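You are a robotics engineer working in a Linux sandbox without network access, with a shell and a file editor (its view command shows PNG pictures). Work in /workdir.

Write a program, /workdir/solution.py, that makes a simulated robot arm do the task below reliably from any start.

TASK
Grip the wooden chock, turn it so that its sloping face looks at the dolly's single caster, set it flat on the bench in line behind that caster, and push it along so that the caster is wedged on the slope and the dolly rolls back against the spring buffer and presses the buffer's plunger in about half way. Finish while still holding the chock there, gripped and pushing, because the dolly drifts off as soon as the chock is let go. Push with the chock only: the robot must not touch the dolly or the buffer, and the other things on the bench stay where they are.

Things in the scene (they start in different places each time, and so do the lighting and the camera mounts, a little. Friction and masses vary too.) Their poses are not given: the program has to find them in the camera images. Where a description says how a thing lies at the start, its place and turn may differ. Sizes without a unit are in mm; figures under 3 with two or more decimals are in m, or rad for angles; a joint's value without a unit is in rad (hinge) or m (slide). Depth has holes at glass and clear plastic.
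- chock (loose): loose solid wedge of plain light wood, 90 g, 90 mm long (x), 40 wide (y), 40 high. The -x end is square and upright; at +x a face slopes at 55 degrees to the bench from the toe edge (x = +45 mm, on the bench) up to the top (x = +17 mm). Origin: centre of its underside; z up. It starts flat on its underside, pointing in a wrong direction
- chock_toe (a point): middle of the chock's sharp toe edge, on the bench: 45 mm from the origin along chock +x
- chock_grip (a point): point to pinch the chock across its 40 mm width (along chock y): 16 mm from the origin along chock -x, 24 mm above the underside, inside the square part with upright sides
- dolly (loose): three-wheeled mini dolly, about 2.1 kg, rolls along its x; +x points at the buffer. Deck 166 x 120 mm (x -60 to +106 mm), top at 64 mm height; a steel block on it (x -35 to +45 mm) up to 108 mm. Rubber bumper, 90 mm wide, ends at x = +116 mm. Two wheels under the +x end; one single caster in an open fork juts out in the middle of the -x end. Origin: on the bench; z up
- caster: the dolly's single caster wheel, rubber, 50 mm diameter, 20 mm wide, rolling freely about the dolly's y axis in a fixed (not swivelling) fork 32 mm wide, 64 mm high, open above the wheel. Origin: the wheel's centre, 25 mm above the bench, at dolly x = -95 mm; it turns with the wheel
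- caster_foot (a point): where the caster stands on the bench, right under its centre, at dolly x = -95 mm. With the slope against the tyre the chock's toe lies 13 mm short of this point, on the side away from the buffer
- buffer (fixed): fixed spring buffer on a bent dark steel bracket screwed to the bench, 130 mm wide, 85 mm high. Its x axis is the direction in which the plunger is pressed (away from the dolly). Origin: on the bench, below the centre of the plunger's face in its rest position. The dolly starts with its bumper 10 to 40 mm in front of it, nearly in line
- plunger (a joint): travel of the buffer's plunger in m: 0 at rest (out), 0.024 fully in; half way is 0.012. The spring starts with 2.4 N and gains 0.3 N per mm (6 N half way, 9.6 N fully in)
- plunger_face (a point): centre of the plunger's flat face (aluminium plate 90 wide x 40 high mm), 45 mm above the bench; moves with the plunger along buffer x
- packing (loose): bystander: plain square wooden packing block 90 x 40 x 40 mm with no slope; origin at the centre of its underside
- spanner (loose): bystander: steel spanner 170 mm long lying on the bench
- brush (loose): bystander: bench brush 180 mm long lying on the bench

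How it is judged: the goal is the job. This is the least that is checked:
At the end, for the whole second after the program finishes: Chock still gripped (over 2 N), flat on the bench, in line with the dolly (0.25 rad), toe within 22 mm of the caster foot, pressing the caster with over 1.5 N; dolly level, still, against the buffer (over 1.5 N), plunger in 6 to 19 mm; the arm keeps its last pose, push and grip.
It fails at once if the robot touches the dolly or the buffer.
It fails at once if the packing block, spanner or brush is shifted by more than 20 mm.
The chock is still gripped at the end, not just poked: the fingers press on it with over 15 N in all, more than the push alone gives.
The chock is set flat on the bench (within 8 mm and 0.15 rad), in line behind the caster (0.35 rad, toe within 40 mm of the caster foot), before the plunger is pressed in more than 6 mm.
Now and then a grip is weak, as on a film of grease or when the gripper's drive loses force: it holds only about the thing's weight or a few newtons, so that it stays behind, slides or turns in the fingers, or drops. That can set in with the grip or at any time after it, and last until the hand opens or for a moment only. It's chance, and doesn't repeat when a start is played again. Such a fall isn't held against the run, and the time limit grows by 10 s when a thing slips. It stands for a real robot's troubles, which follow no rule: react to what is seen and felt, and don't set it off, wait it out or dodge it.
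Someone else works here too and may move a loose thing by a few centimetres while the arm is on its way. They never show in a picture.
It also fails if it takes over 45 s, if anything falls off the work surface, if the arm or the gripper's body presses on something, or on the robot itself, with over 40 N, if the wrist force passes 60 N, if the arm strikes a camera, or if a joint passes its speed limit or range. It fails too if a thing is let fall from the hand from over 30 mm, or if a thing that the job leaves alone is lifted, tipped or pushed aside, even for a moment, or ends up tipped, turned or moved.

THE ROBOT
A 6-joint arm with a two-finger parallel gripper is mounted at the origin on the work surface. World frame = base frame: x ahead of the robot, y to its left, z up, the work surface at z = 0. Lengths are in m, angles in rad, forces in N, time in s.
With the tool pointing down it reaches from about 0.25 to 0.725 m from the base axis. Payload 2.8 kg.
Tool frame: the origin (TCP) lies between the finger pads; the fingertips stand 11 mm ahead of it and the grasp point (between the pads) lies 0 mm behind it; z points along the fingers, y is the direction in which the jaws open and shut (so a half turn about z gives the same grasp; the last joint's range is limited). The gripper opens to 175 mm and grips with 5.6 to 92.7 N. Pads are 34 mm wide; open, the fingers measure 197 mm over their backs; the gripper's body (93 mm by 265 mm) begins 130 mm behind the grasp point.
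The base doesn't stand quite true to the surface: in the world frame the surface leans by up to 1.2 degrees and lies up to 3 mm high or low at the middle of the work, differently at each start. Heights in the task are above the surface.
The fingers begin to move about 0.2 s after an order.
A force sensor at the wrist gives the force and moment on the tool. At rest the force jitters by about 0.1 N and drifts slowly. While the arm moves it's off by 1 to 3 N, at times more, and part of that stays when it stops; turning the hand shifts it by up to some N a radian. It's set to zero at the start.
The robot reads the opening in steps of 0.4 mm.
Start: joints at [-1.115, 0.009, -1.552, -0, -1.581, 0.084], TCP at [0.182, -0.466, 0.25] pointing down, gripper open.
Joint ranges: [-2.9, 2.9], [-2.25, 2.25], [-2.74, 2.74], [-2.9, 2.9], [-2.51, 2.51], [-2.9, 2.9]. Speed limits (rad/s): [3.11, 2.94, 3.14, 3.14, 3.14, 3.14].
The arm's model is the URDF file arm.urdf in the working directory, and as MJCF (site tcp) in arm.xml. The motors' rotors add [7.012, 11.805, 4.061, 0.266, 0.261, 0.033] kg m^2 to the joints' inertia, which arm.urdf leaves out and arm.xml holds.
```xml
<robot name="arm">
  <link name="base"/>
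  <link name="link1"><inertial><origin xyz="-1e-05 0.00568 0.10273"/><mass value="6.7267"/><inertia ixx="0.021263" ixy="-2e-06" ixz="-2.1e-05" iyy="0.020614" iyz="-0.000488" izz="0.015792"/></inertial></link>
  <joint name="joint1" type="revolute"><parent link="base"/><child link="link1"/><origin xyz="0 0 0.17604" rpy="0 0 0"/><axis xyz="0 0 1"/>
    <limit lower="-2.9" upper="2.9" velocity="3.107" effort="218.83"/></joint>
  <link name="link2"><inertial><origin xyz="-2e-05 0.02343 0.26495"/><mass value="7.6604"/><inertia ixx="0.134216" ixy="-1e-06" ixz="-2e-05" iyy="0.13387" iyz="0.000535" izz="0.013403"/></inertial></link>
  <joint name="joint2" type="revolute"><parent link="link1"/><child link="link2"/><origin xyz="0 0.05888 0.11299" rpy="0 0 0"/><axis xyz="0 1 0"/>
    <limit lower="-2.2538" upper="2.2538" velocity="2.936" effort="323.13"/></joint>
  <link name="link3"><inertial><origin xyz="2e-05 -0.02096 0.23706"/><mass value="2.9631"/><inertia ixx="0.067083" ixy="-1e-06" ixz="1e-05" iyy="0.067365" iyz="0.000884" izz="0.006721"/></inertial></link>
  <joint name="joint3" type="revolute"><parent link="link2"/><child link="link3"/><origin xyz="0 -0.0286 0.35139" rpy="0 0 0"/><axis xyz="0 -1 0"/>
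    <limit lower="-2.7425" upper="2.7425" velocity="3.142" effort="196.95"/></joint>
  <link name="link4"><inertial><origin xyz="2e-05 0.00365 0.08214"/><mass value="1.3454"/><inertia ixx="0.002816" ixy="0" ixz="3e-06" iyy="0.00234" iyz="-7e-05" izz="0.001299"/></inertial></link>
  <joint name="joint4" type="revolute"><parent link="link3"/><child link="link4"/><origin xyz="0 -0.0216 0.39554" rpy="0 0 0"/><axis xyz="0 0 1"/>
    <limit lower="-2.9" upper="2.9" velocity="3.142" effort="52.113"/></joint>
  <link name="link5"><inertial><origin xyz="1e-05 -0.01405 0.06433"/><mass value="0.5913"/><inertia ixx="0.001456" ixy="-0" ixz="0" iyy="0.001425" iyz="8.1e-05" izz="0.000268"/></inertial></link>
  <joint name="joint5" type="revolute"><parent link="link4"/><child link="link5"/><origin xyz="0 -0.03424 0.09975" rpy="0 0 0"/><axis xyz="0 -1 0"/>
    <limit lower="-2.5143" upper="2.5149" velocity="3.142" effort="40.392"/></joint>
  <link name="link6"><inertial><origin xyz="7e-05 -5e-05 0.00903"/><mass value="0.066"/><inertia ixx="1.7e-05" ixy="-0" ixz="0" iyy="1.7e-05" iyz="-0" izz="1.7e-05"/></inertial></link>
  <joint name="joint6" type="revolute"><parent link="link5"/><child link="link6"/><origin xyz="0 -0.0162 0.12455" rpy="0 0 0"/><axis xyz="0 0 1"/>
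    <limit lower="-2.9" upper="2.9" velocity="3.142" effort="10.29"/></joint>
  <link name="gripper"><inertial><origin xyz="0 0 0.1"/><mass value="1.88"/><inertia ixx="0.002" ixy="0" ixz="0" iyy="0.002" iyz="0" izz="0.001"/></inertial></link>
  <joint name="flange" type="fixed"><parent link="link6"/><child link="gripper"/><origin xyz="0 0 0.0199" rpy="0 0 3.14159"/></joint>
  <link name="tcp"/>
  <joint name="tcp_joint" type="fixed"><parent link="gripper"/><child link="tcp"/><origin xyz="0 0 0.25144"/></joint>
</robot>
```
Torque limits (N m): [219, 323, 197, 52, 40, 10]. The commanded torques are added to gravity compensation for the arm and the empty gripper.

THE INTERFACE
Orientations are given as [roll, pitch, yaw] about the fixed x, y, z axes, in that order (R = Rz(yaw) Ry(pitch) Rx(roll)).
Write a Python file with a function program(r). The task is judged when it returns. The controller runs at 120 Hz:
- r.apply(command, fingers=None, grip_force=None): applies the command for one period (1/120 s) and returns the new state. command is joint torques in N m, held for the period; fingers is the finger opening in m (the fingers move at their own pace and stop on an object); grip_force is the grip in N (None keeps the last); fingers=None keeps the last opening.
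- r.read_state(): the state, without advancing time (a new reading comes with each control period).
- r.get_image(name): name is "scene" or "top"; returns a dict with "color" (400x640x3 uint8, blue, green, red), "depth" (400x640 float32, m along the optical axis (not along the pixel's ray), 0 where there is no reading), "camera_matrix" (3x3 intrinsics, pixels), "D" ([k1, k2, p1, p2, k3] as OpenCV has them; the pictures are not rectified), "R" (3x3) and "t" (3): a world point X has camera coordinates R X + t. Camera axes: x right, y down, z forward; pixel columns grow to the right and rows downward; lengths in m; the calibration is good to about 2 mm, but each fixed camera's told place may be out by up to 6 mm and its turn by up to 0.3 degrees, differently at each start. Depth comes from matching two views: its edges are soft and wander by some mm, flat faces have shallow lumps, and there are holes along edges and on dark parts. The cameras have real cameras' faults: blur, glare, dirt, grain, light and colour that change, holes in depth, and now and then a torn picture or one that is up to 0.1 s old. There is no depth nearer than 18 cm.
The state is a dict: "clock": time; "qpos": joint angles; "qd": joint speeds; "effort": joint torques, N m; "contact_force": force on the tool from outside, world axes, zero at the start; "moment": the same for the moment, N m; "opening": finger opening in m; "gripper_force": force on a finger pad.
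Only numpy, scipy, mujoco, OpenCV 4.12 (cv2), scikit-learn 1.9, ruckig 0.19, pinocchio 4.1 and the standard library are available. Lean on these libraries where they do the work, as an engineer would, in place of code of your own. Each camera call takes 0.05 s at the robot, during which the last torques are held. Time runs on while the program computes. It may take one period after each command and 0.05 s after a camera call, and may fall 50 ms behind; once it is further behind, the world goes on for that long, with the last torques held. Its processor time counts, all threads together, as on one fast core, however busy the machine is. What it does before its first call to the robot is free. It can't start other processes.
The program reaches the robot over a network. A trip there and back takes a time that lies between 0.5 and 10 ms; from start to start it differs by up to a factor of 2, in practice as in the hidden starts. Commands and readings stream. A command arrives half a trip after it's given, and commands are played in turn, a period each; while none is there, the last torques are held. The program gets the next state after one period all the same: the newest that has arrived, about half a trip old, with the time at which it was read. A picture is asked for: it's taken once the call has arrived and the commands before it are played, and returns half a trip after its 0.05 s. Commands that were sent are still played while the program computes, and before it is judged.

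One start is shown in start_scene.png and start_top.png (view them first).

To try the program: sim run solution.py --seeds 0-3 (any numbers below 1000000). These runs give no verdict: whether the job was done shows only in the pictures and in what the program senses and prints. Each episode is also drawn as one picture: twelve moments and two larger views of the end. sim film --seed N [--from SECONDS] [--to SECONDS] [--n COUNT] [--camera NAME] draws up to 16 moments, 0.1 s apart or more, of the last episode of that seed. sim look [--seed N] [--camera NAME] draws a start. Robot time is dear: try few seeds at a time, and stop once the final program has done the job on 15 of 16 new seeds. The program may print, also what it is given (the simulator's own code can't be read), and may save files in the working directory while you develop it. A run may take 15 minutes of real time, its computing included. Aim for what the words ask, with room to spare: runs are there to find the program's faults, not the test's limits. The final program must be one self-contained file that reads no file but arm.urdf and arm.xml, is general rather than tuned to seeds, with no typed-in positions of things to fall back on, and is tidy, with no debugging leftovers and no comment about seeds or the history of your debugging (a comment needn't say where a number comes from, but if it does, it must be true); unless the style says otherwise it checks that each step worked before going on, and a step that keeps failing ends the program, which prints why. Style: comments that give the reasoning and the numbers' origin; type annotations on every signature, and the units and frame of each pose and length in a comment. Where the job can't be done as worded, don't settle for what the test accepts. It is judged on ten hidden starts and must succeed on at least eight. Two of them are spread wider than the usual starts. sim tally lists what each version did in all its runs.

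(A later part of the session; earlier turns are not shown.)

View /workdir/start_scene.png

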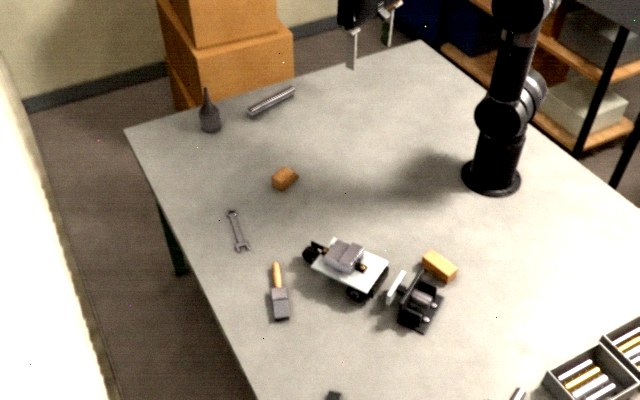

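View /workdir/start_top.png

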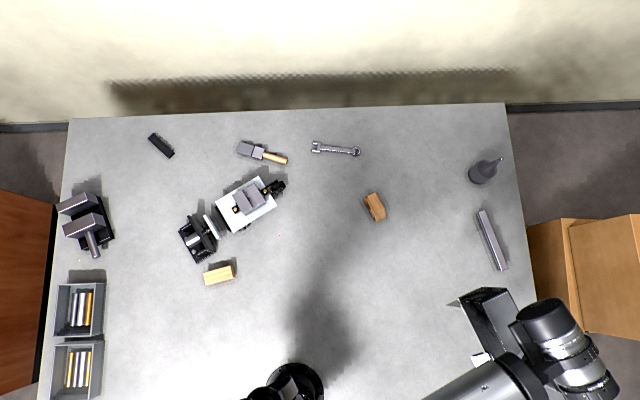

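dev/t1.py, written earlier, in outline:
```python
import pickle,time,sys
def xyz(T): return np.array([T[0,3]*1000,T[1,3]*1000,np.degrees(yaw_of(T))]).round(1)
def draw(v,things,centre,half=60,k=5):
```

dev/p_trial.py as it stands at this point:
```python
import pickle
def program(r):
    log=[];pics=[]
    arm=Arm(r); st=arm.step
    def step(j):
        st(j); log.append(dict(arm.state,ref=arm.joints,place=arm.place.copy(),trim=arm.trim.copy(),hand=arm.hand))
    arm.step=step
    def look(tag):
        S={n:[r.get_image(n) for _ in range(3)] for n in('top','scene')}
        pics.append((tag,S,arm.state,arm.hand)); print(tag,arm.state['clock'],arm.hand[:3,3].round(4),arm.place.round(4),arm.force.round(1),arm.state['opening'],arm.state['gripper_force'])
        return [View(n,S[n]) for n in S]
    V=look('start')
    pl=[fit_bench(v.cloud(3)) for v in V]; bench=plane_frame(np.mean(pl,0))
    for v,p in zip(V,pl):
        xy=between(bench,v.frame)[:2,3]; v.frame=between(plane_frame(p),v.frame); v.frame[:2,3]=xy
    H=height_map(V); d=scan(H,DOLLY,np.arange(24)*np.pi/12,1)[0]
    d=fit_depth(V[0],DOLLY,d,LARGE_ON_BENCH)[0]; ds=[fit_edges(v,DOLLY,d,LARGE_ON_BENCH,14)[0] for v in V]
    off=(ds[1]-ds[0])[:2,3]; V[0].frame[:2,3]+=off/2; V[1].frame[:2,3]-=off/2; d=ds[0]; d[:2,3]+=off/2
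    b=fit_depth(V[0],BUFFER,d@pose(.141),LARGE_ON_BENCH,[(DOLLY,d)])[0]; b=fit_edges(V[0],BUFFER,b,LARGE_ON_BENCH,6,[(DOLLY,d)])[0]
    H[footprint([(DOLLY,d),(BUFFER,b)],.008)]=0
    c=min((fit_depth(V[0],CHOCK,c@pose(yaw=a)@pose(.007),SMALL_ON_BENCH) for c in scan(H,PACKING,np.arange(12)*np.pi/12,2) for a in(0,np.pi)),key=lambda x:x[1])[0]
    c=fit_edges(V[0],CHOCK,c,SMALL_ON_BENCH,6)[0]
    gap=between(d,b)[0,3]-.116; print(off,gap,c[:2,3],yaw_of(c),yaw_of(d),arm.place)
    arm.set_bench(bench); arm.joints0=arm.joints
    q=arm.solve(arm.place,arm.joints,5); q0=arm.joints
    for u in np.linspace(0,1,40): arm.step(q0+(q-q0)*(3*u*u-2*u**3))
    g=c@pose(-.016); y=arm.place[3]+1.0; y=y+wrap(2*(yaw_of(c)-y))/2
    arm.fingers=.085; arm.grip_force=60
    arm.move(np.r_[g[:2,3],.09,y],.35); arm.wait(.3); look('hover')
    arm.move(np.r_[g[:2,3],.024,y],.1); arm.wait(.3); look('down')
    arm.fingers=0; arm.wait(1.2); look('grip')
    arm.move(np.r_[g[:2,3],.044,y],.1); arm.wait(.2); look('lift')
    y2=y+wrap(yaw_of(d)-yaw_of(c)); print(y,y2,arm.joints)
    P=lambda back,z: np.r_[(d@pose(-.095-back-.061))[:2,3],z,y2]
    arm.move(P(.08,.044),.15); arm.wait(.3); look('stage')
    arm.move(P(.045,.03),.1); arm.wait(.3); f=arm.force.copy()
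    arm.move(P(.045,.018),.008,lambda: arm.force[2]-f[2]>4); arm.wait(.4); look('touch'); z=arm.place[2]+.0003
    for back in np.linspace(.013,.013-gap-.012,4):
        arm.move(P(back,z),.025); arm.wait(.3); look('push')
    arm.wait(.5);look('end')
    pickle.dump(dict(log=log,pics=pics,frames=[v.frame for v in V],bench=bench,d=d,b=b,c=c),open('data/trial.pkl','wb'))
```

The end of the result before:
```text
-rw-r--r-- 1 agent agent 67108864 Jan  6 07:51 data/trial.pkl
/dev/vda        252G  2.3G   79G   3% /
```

```bash
cd /workdir; cat > dev/t4.py <<'E'
import pickle,numpy as np,cv2
u=pickle._Unpickler(open('data/trial.pkl','rb'))
try:u.load()
except Exception as e: print(repr(e))
log=[o for o in u.memo.values() if isinstance(o,dict) and 'ref' in o]
pics=[o for o in u.memo.values() if isinstance(o,tuple) and len(o)==4 and isinstance(o[0],str) and isinstance(o[1],dict)]
print(len(log),[p[0] for p in pics])
pickle.dump((log,pics),open('data/trial2.pkl','wb'))
E
cat > dev/plot.py <<'E'
import numpy as np,cv2
def plot(t,panels,fn='dev/a.png',W=1800,H=230):
    out=[]
    cols=[(0,0,220),(0,150,0),(220,0,0),(0,160,220),(200,0,200),(0,0,0)]
    for name,y in panels:
        y=np.array(y).reshape(len(t),-1); im=np.full((H,W,3),255,'u1'); lo,hi=y.min(),y.max()+1e-9
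        X=lambda t_:(t_-t[0])/(t[-1]-t[0])*(W-1); Y=lambda v:H-8-(v-lo)/(hi-lo)*(H-16)
        for s in range(int(t[0]),int(t[-1])+1): cv2.line(im,(int(X(s)),0),(int(X(s)),H),(225,)*3); cv2.putText(im,str(s),(int(X(s)),H-3),0,.4,(90,)*3)
        cv2.line(im,(0,int(Y(0))),(W,int(Y(0))),(180,)*3)
        for k in range(y.shape[1]): cv2.polylines(im,[np.c_[X(t),Y(y[:,k])].astype('i4')],False,cols[k])
        cv2.putText(im,f'{name} [{lo:.3g},{hi:.3g}]',(5,15),0,.55,(0,0,0)); im[-1]=0; out.append(im)
    cv2.imwrite(fn,np.vstack(out))
E
python dev/t4.py; rm data/trial.pkl; cat > dev/t5.py <<'E'
import sys; sys.path.insert(0,'dev')
from t1 import *; from plot import plot
log,pics=pickle.load(open('data/trial2.pkl','rb'))
A=lambda k:np.array([l[k] for l in log]); t=A('clock')
plot(t,[('qerr mrad',(A('ref')-A('qd')/60-A('qpos'))*1e3),('qd',A('qd')),('trim123',A('trim')[:,:3]),('trim456',A('trim')[:,3:]),('F',A('contact_force')),('err mm',(A('place')[:,:3]-A('hand')[:,:3,3]).clip(-.004,.004)*1e3),('open',A('opening')),('gf',A('gripper_force'))])
ims=[]
for p in pics[1:7]:
    v=View('scene',p[1]['scene']); ims.append(draw(v,[((box(-17,17,1000*p[2]['opening']/2,1000*p[2]['opening']/2+11,-11,130),box(-17,17,-1000*p[2]['opening']/2-11,-1000*p[2]['opening']/2,-11,130),box(-46,46,-132,132,130,220)),p[3])],p[3][:3,3]+[0,0,.07],65,5))
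cv2.imwrite('dev/b.png',np.vstack([np.hstack(ims[:3]),np.hstack(ims[3:])]))
E
python dev/t5.py
```

View /workdir/dev/a.png

View /workdir/dev/b.png

```text
EOFError()
1768 ['start', 'hover', 'down', 'grip', 'lift', 'stage']
Traceback (most recent call last):
  File "/workdir/dev/t5.py", line 9, in <module>
    cv2.imwrite('dev/b.png',np.vstack([np.hstack(ims[:3]),np.hstack(ims[3:])]))
                            ~~~~~~~~~^^^^^^^^^^^^^^^^^^^^^^^^^^^^^^^^^^^^^^^^^
ValueError: all the input array dimensions except for the concatenation axis must match exactly, but along dimension 1, the array at index 0 has size 1950 and the array at index 1 has size 1300
```

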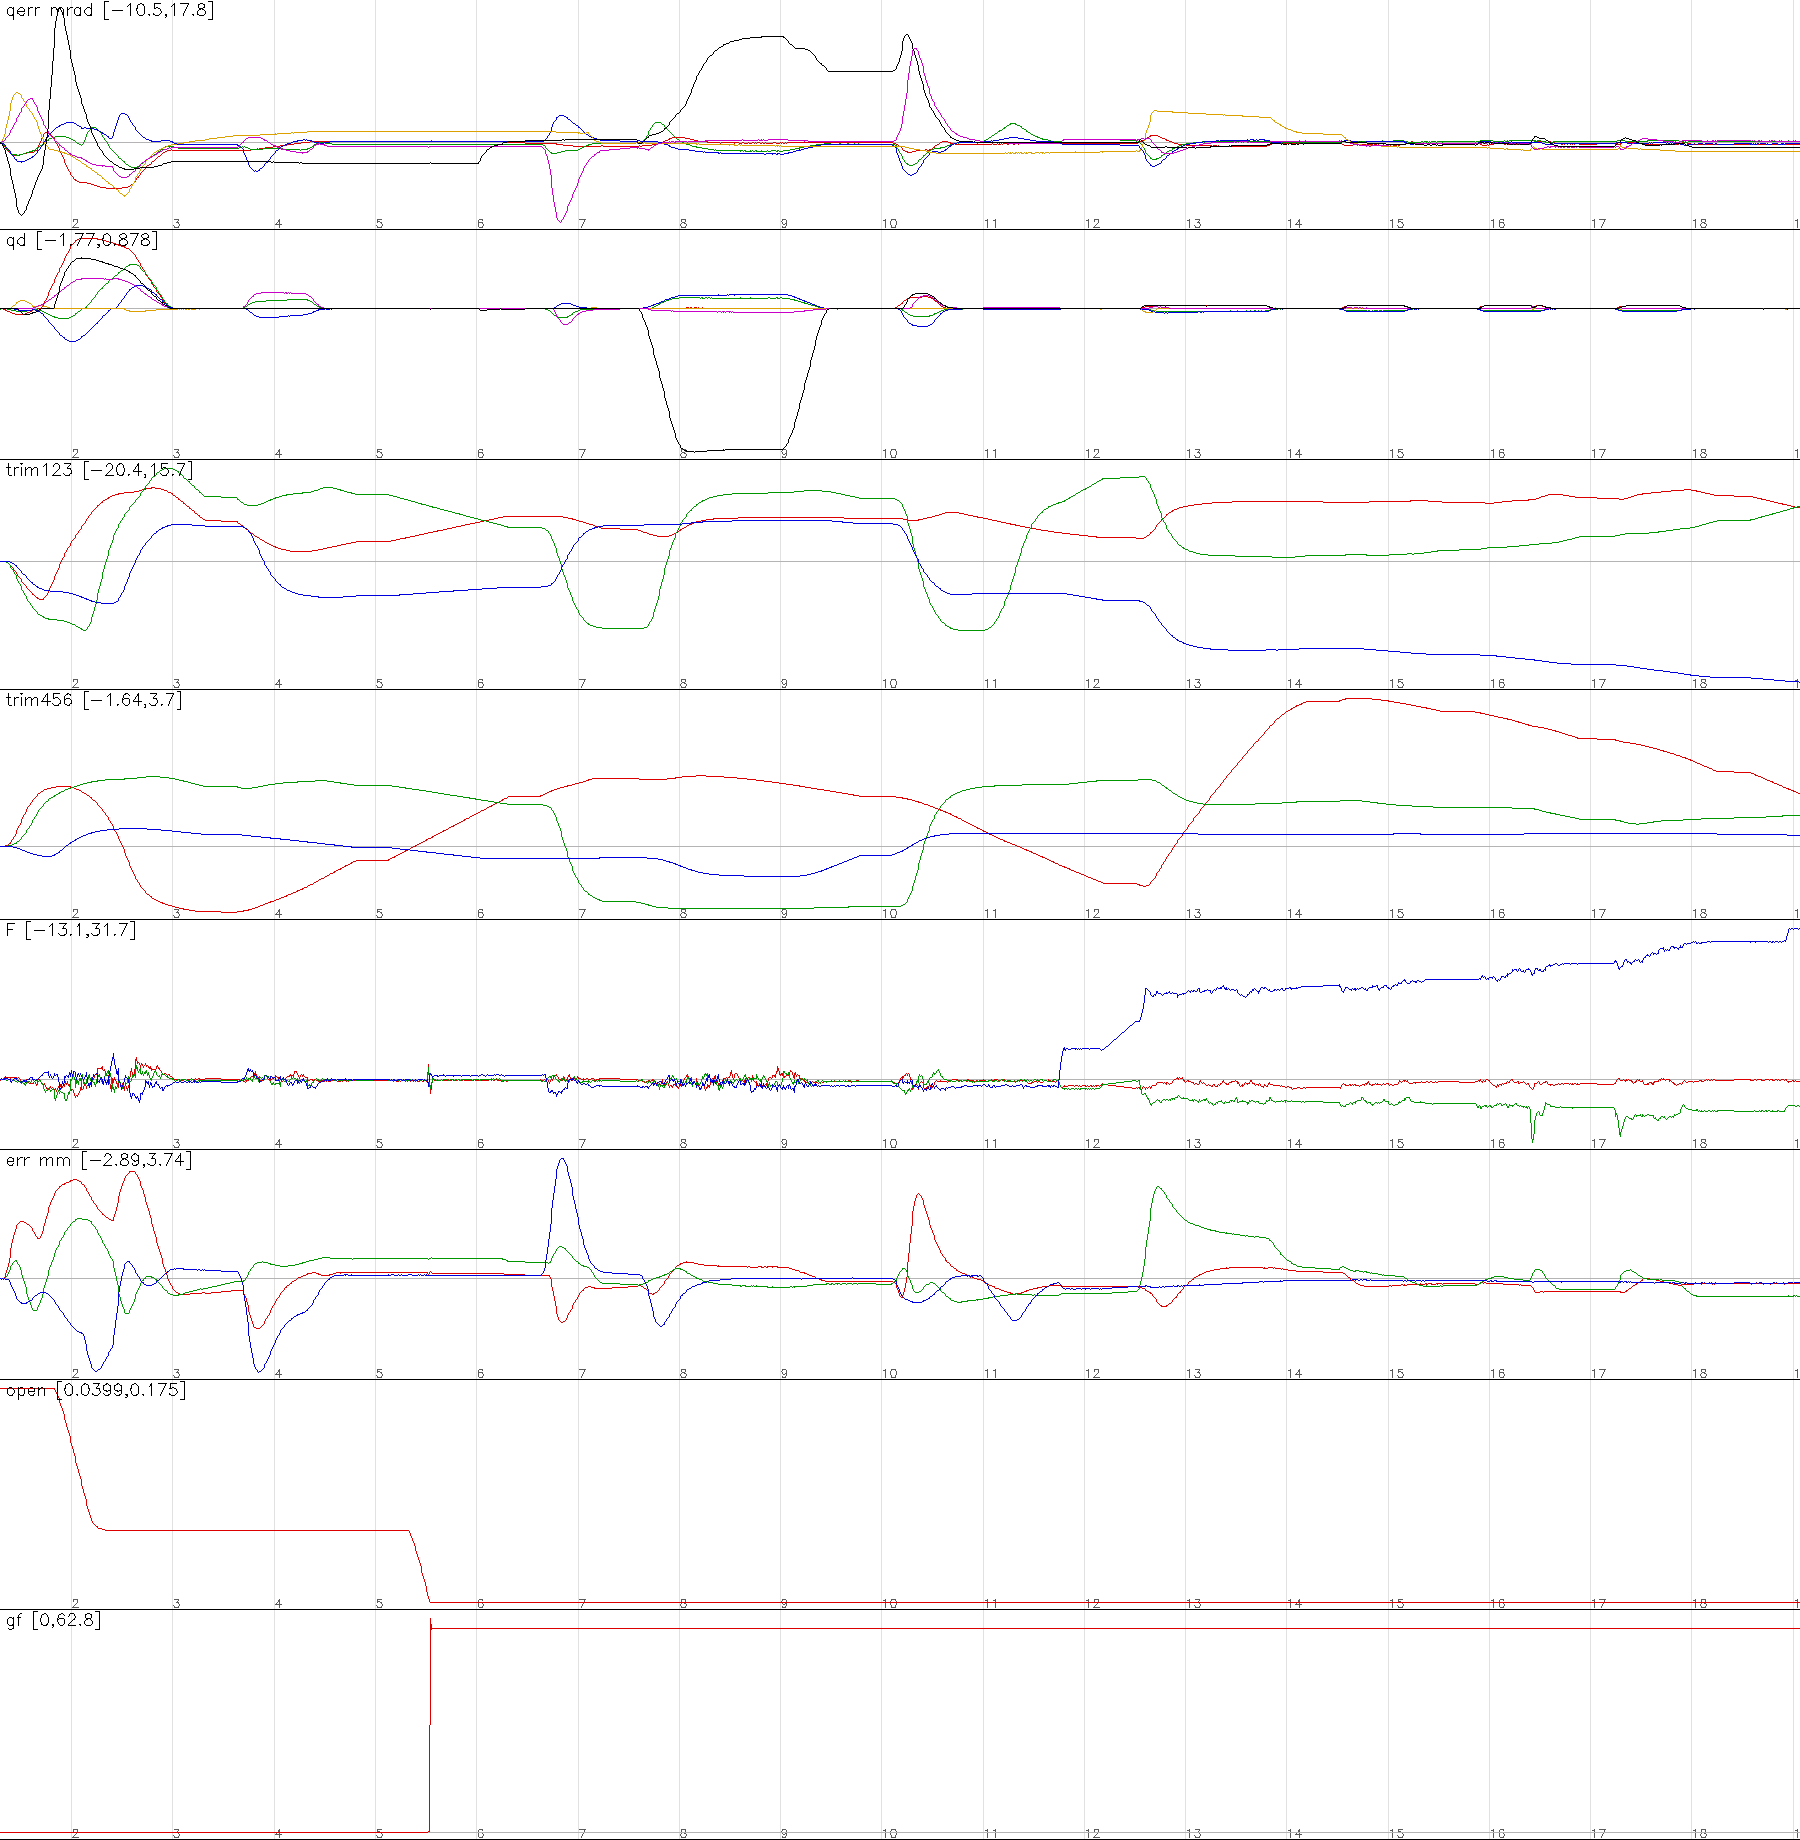

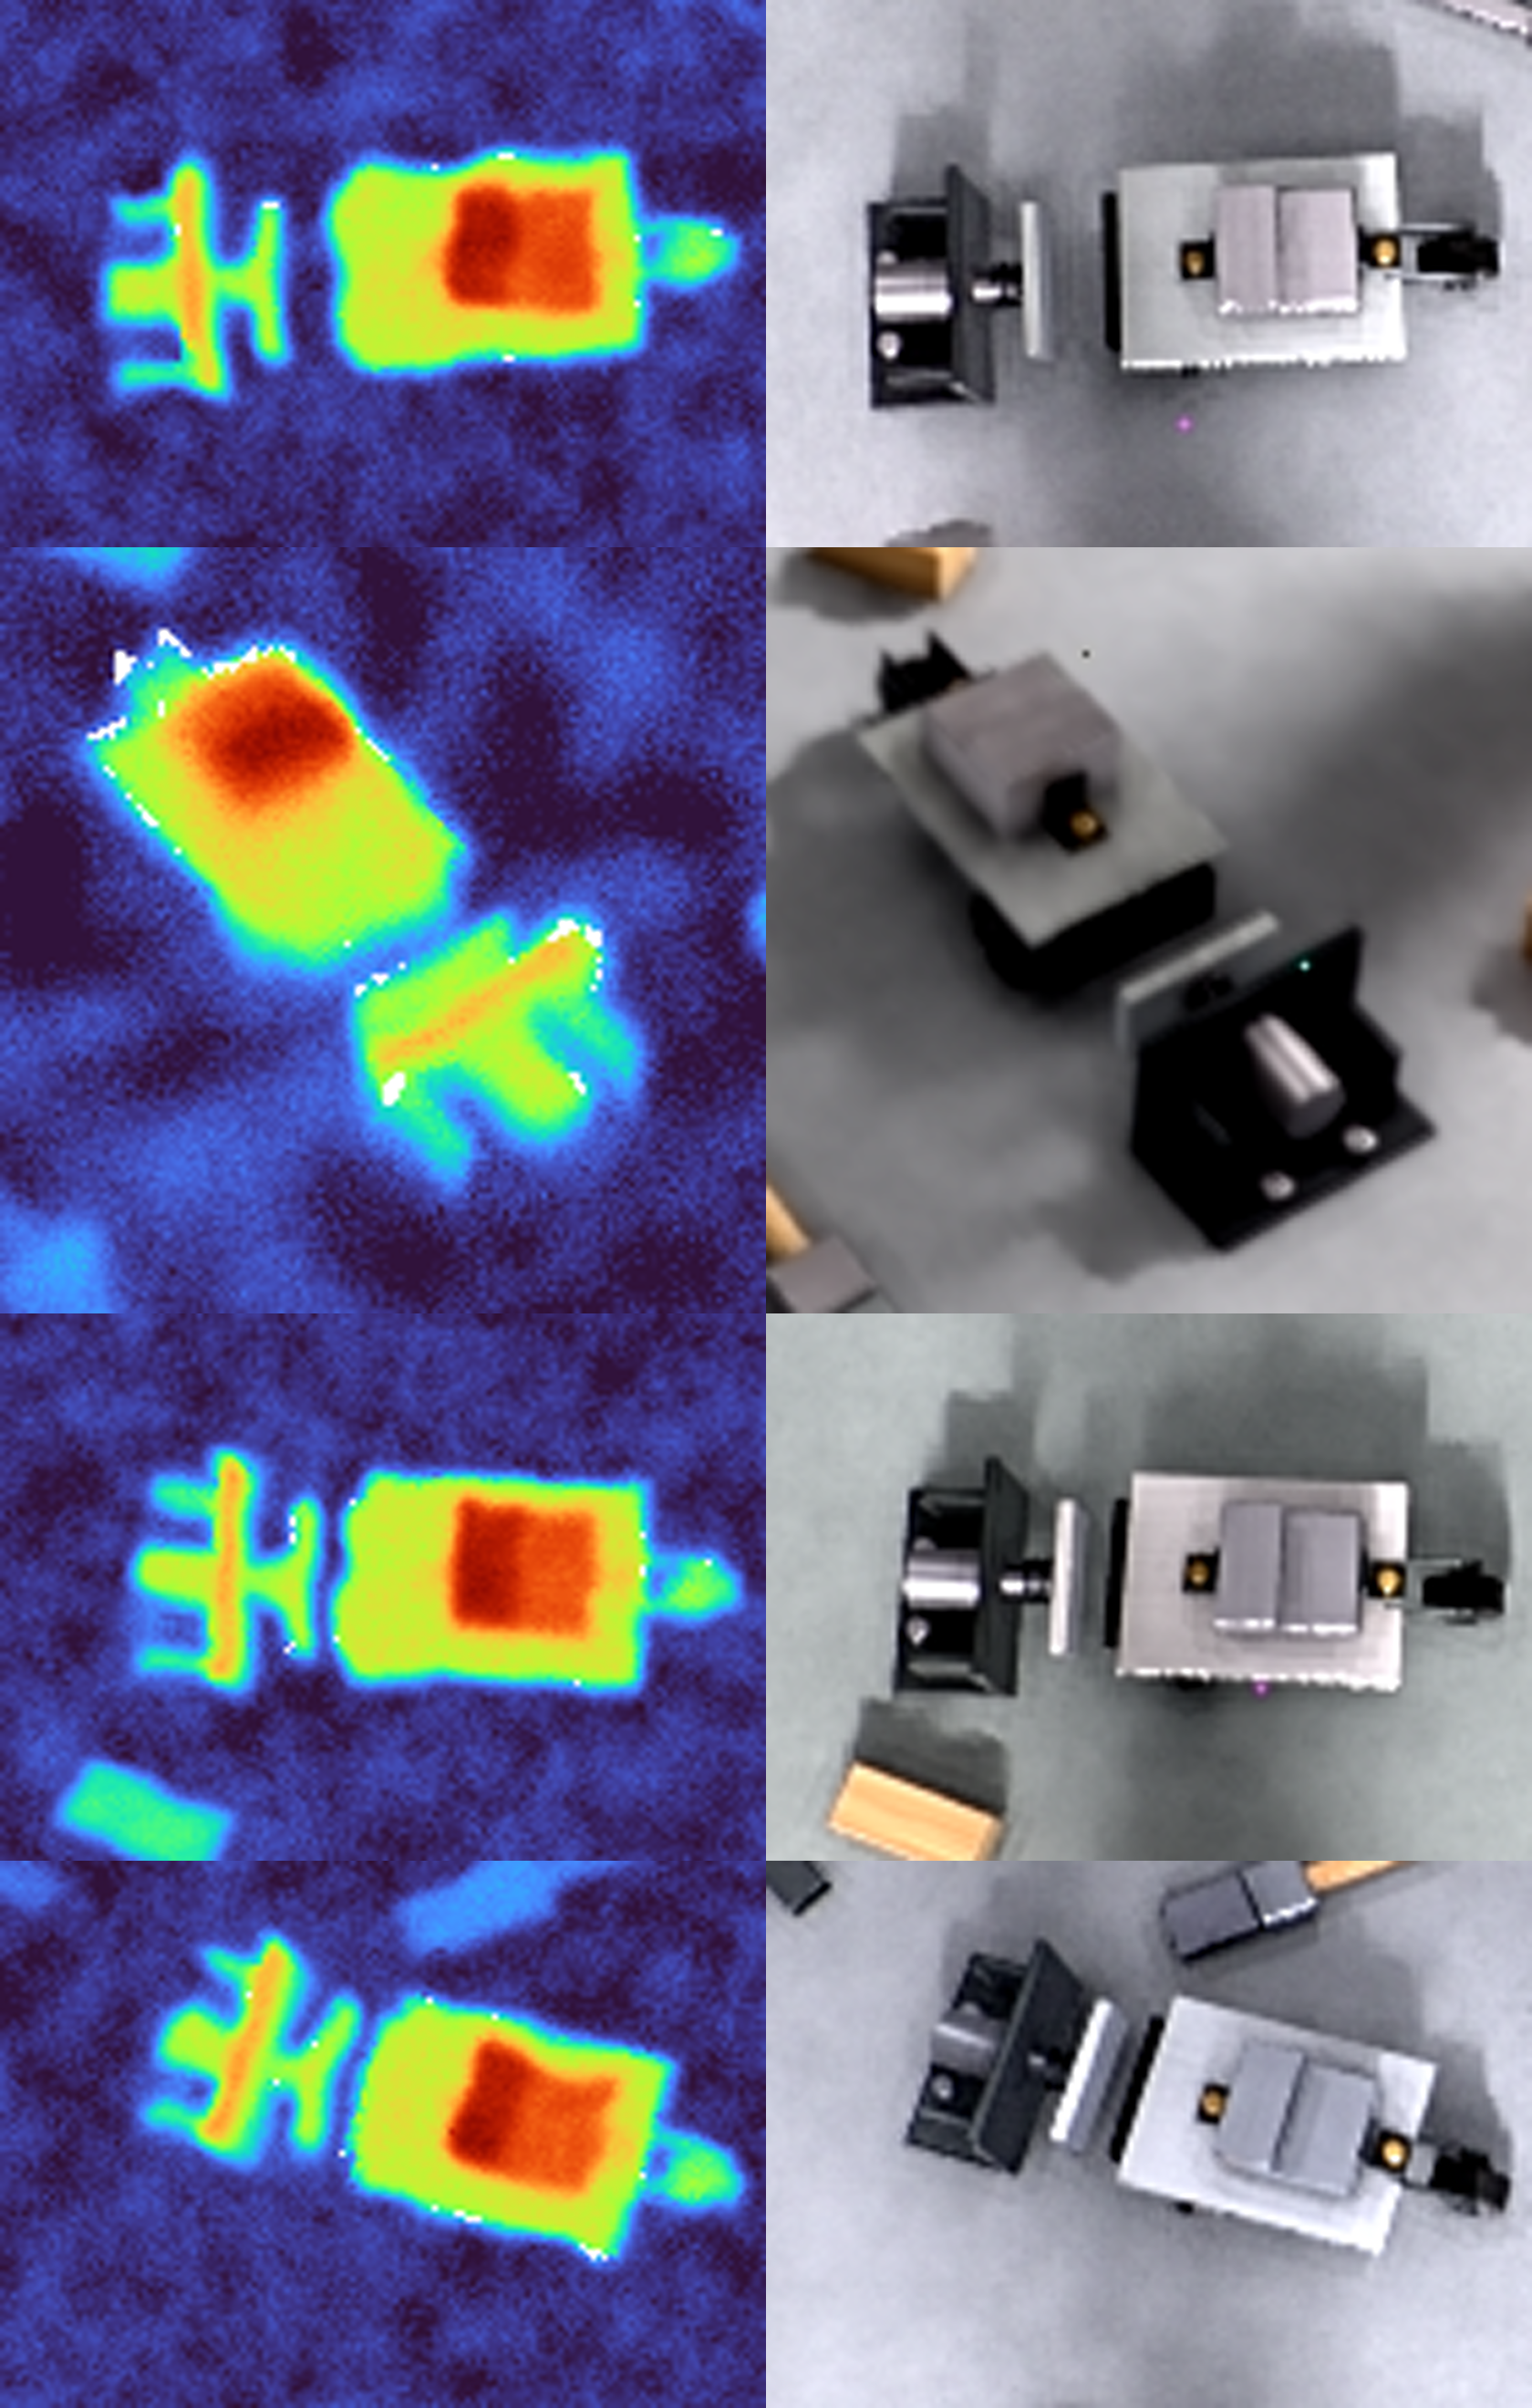

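```bash
cd /workdir; sed -i 's/pics\[1:7\]/pics[0:6]/' dev/t5.py; python dev/t5.py
```

View /workdir/dev/b.png

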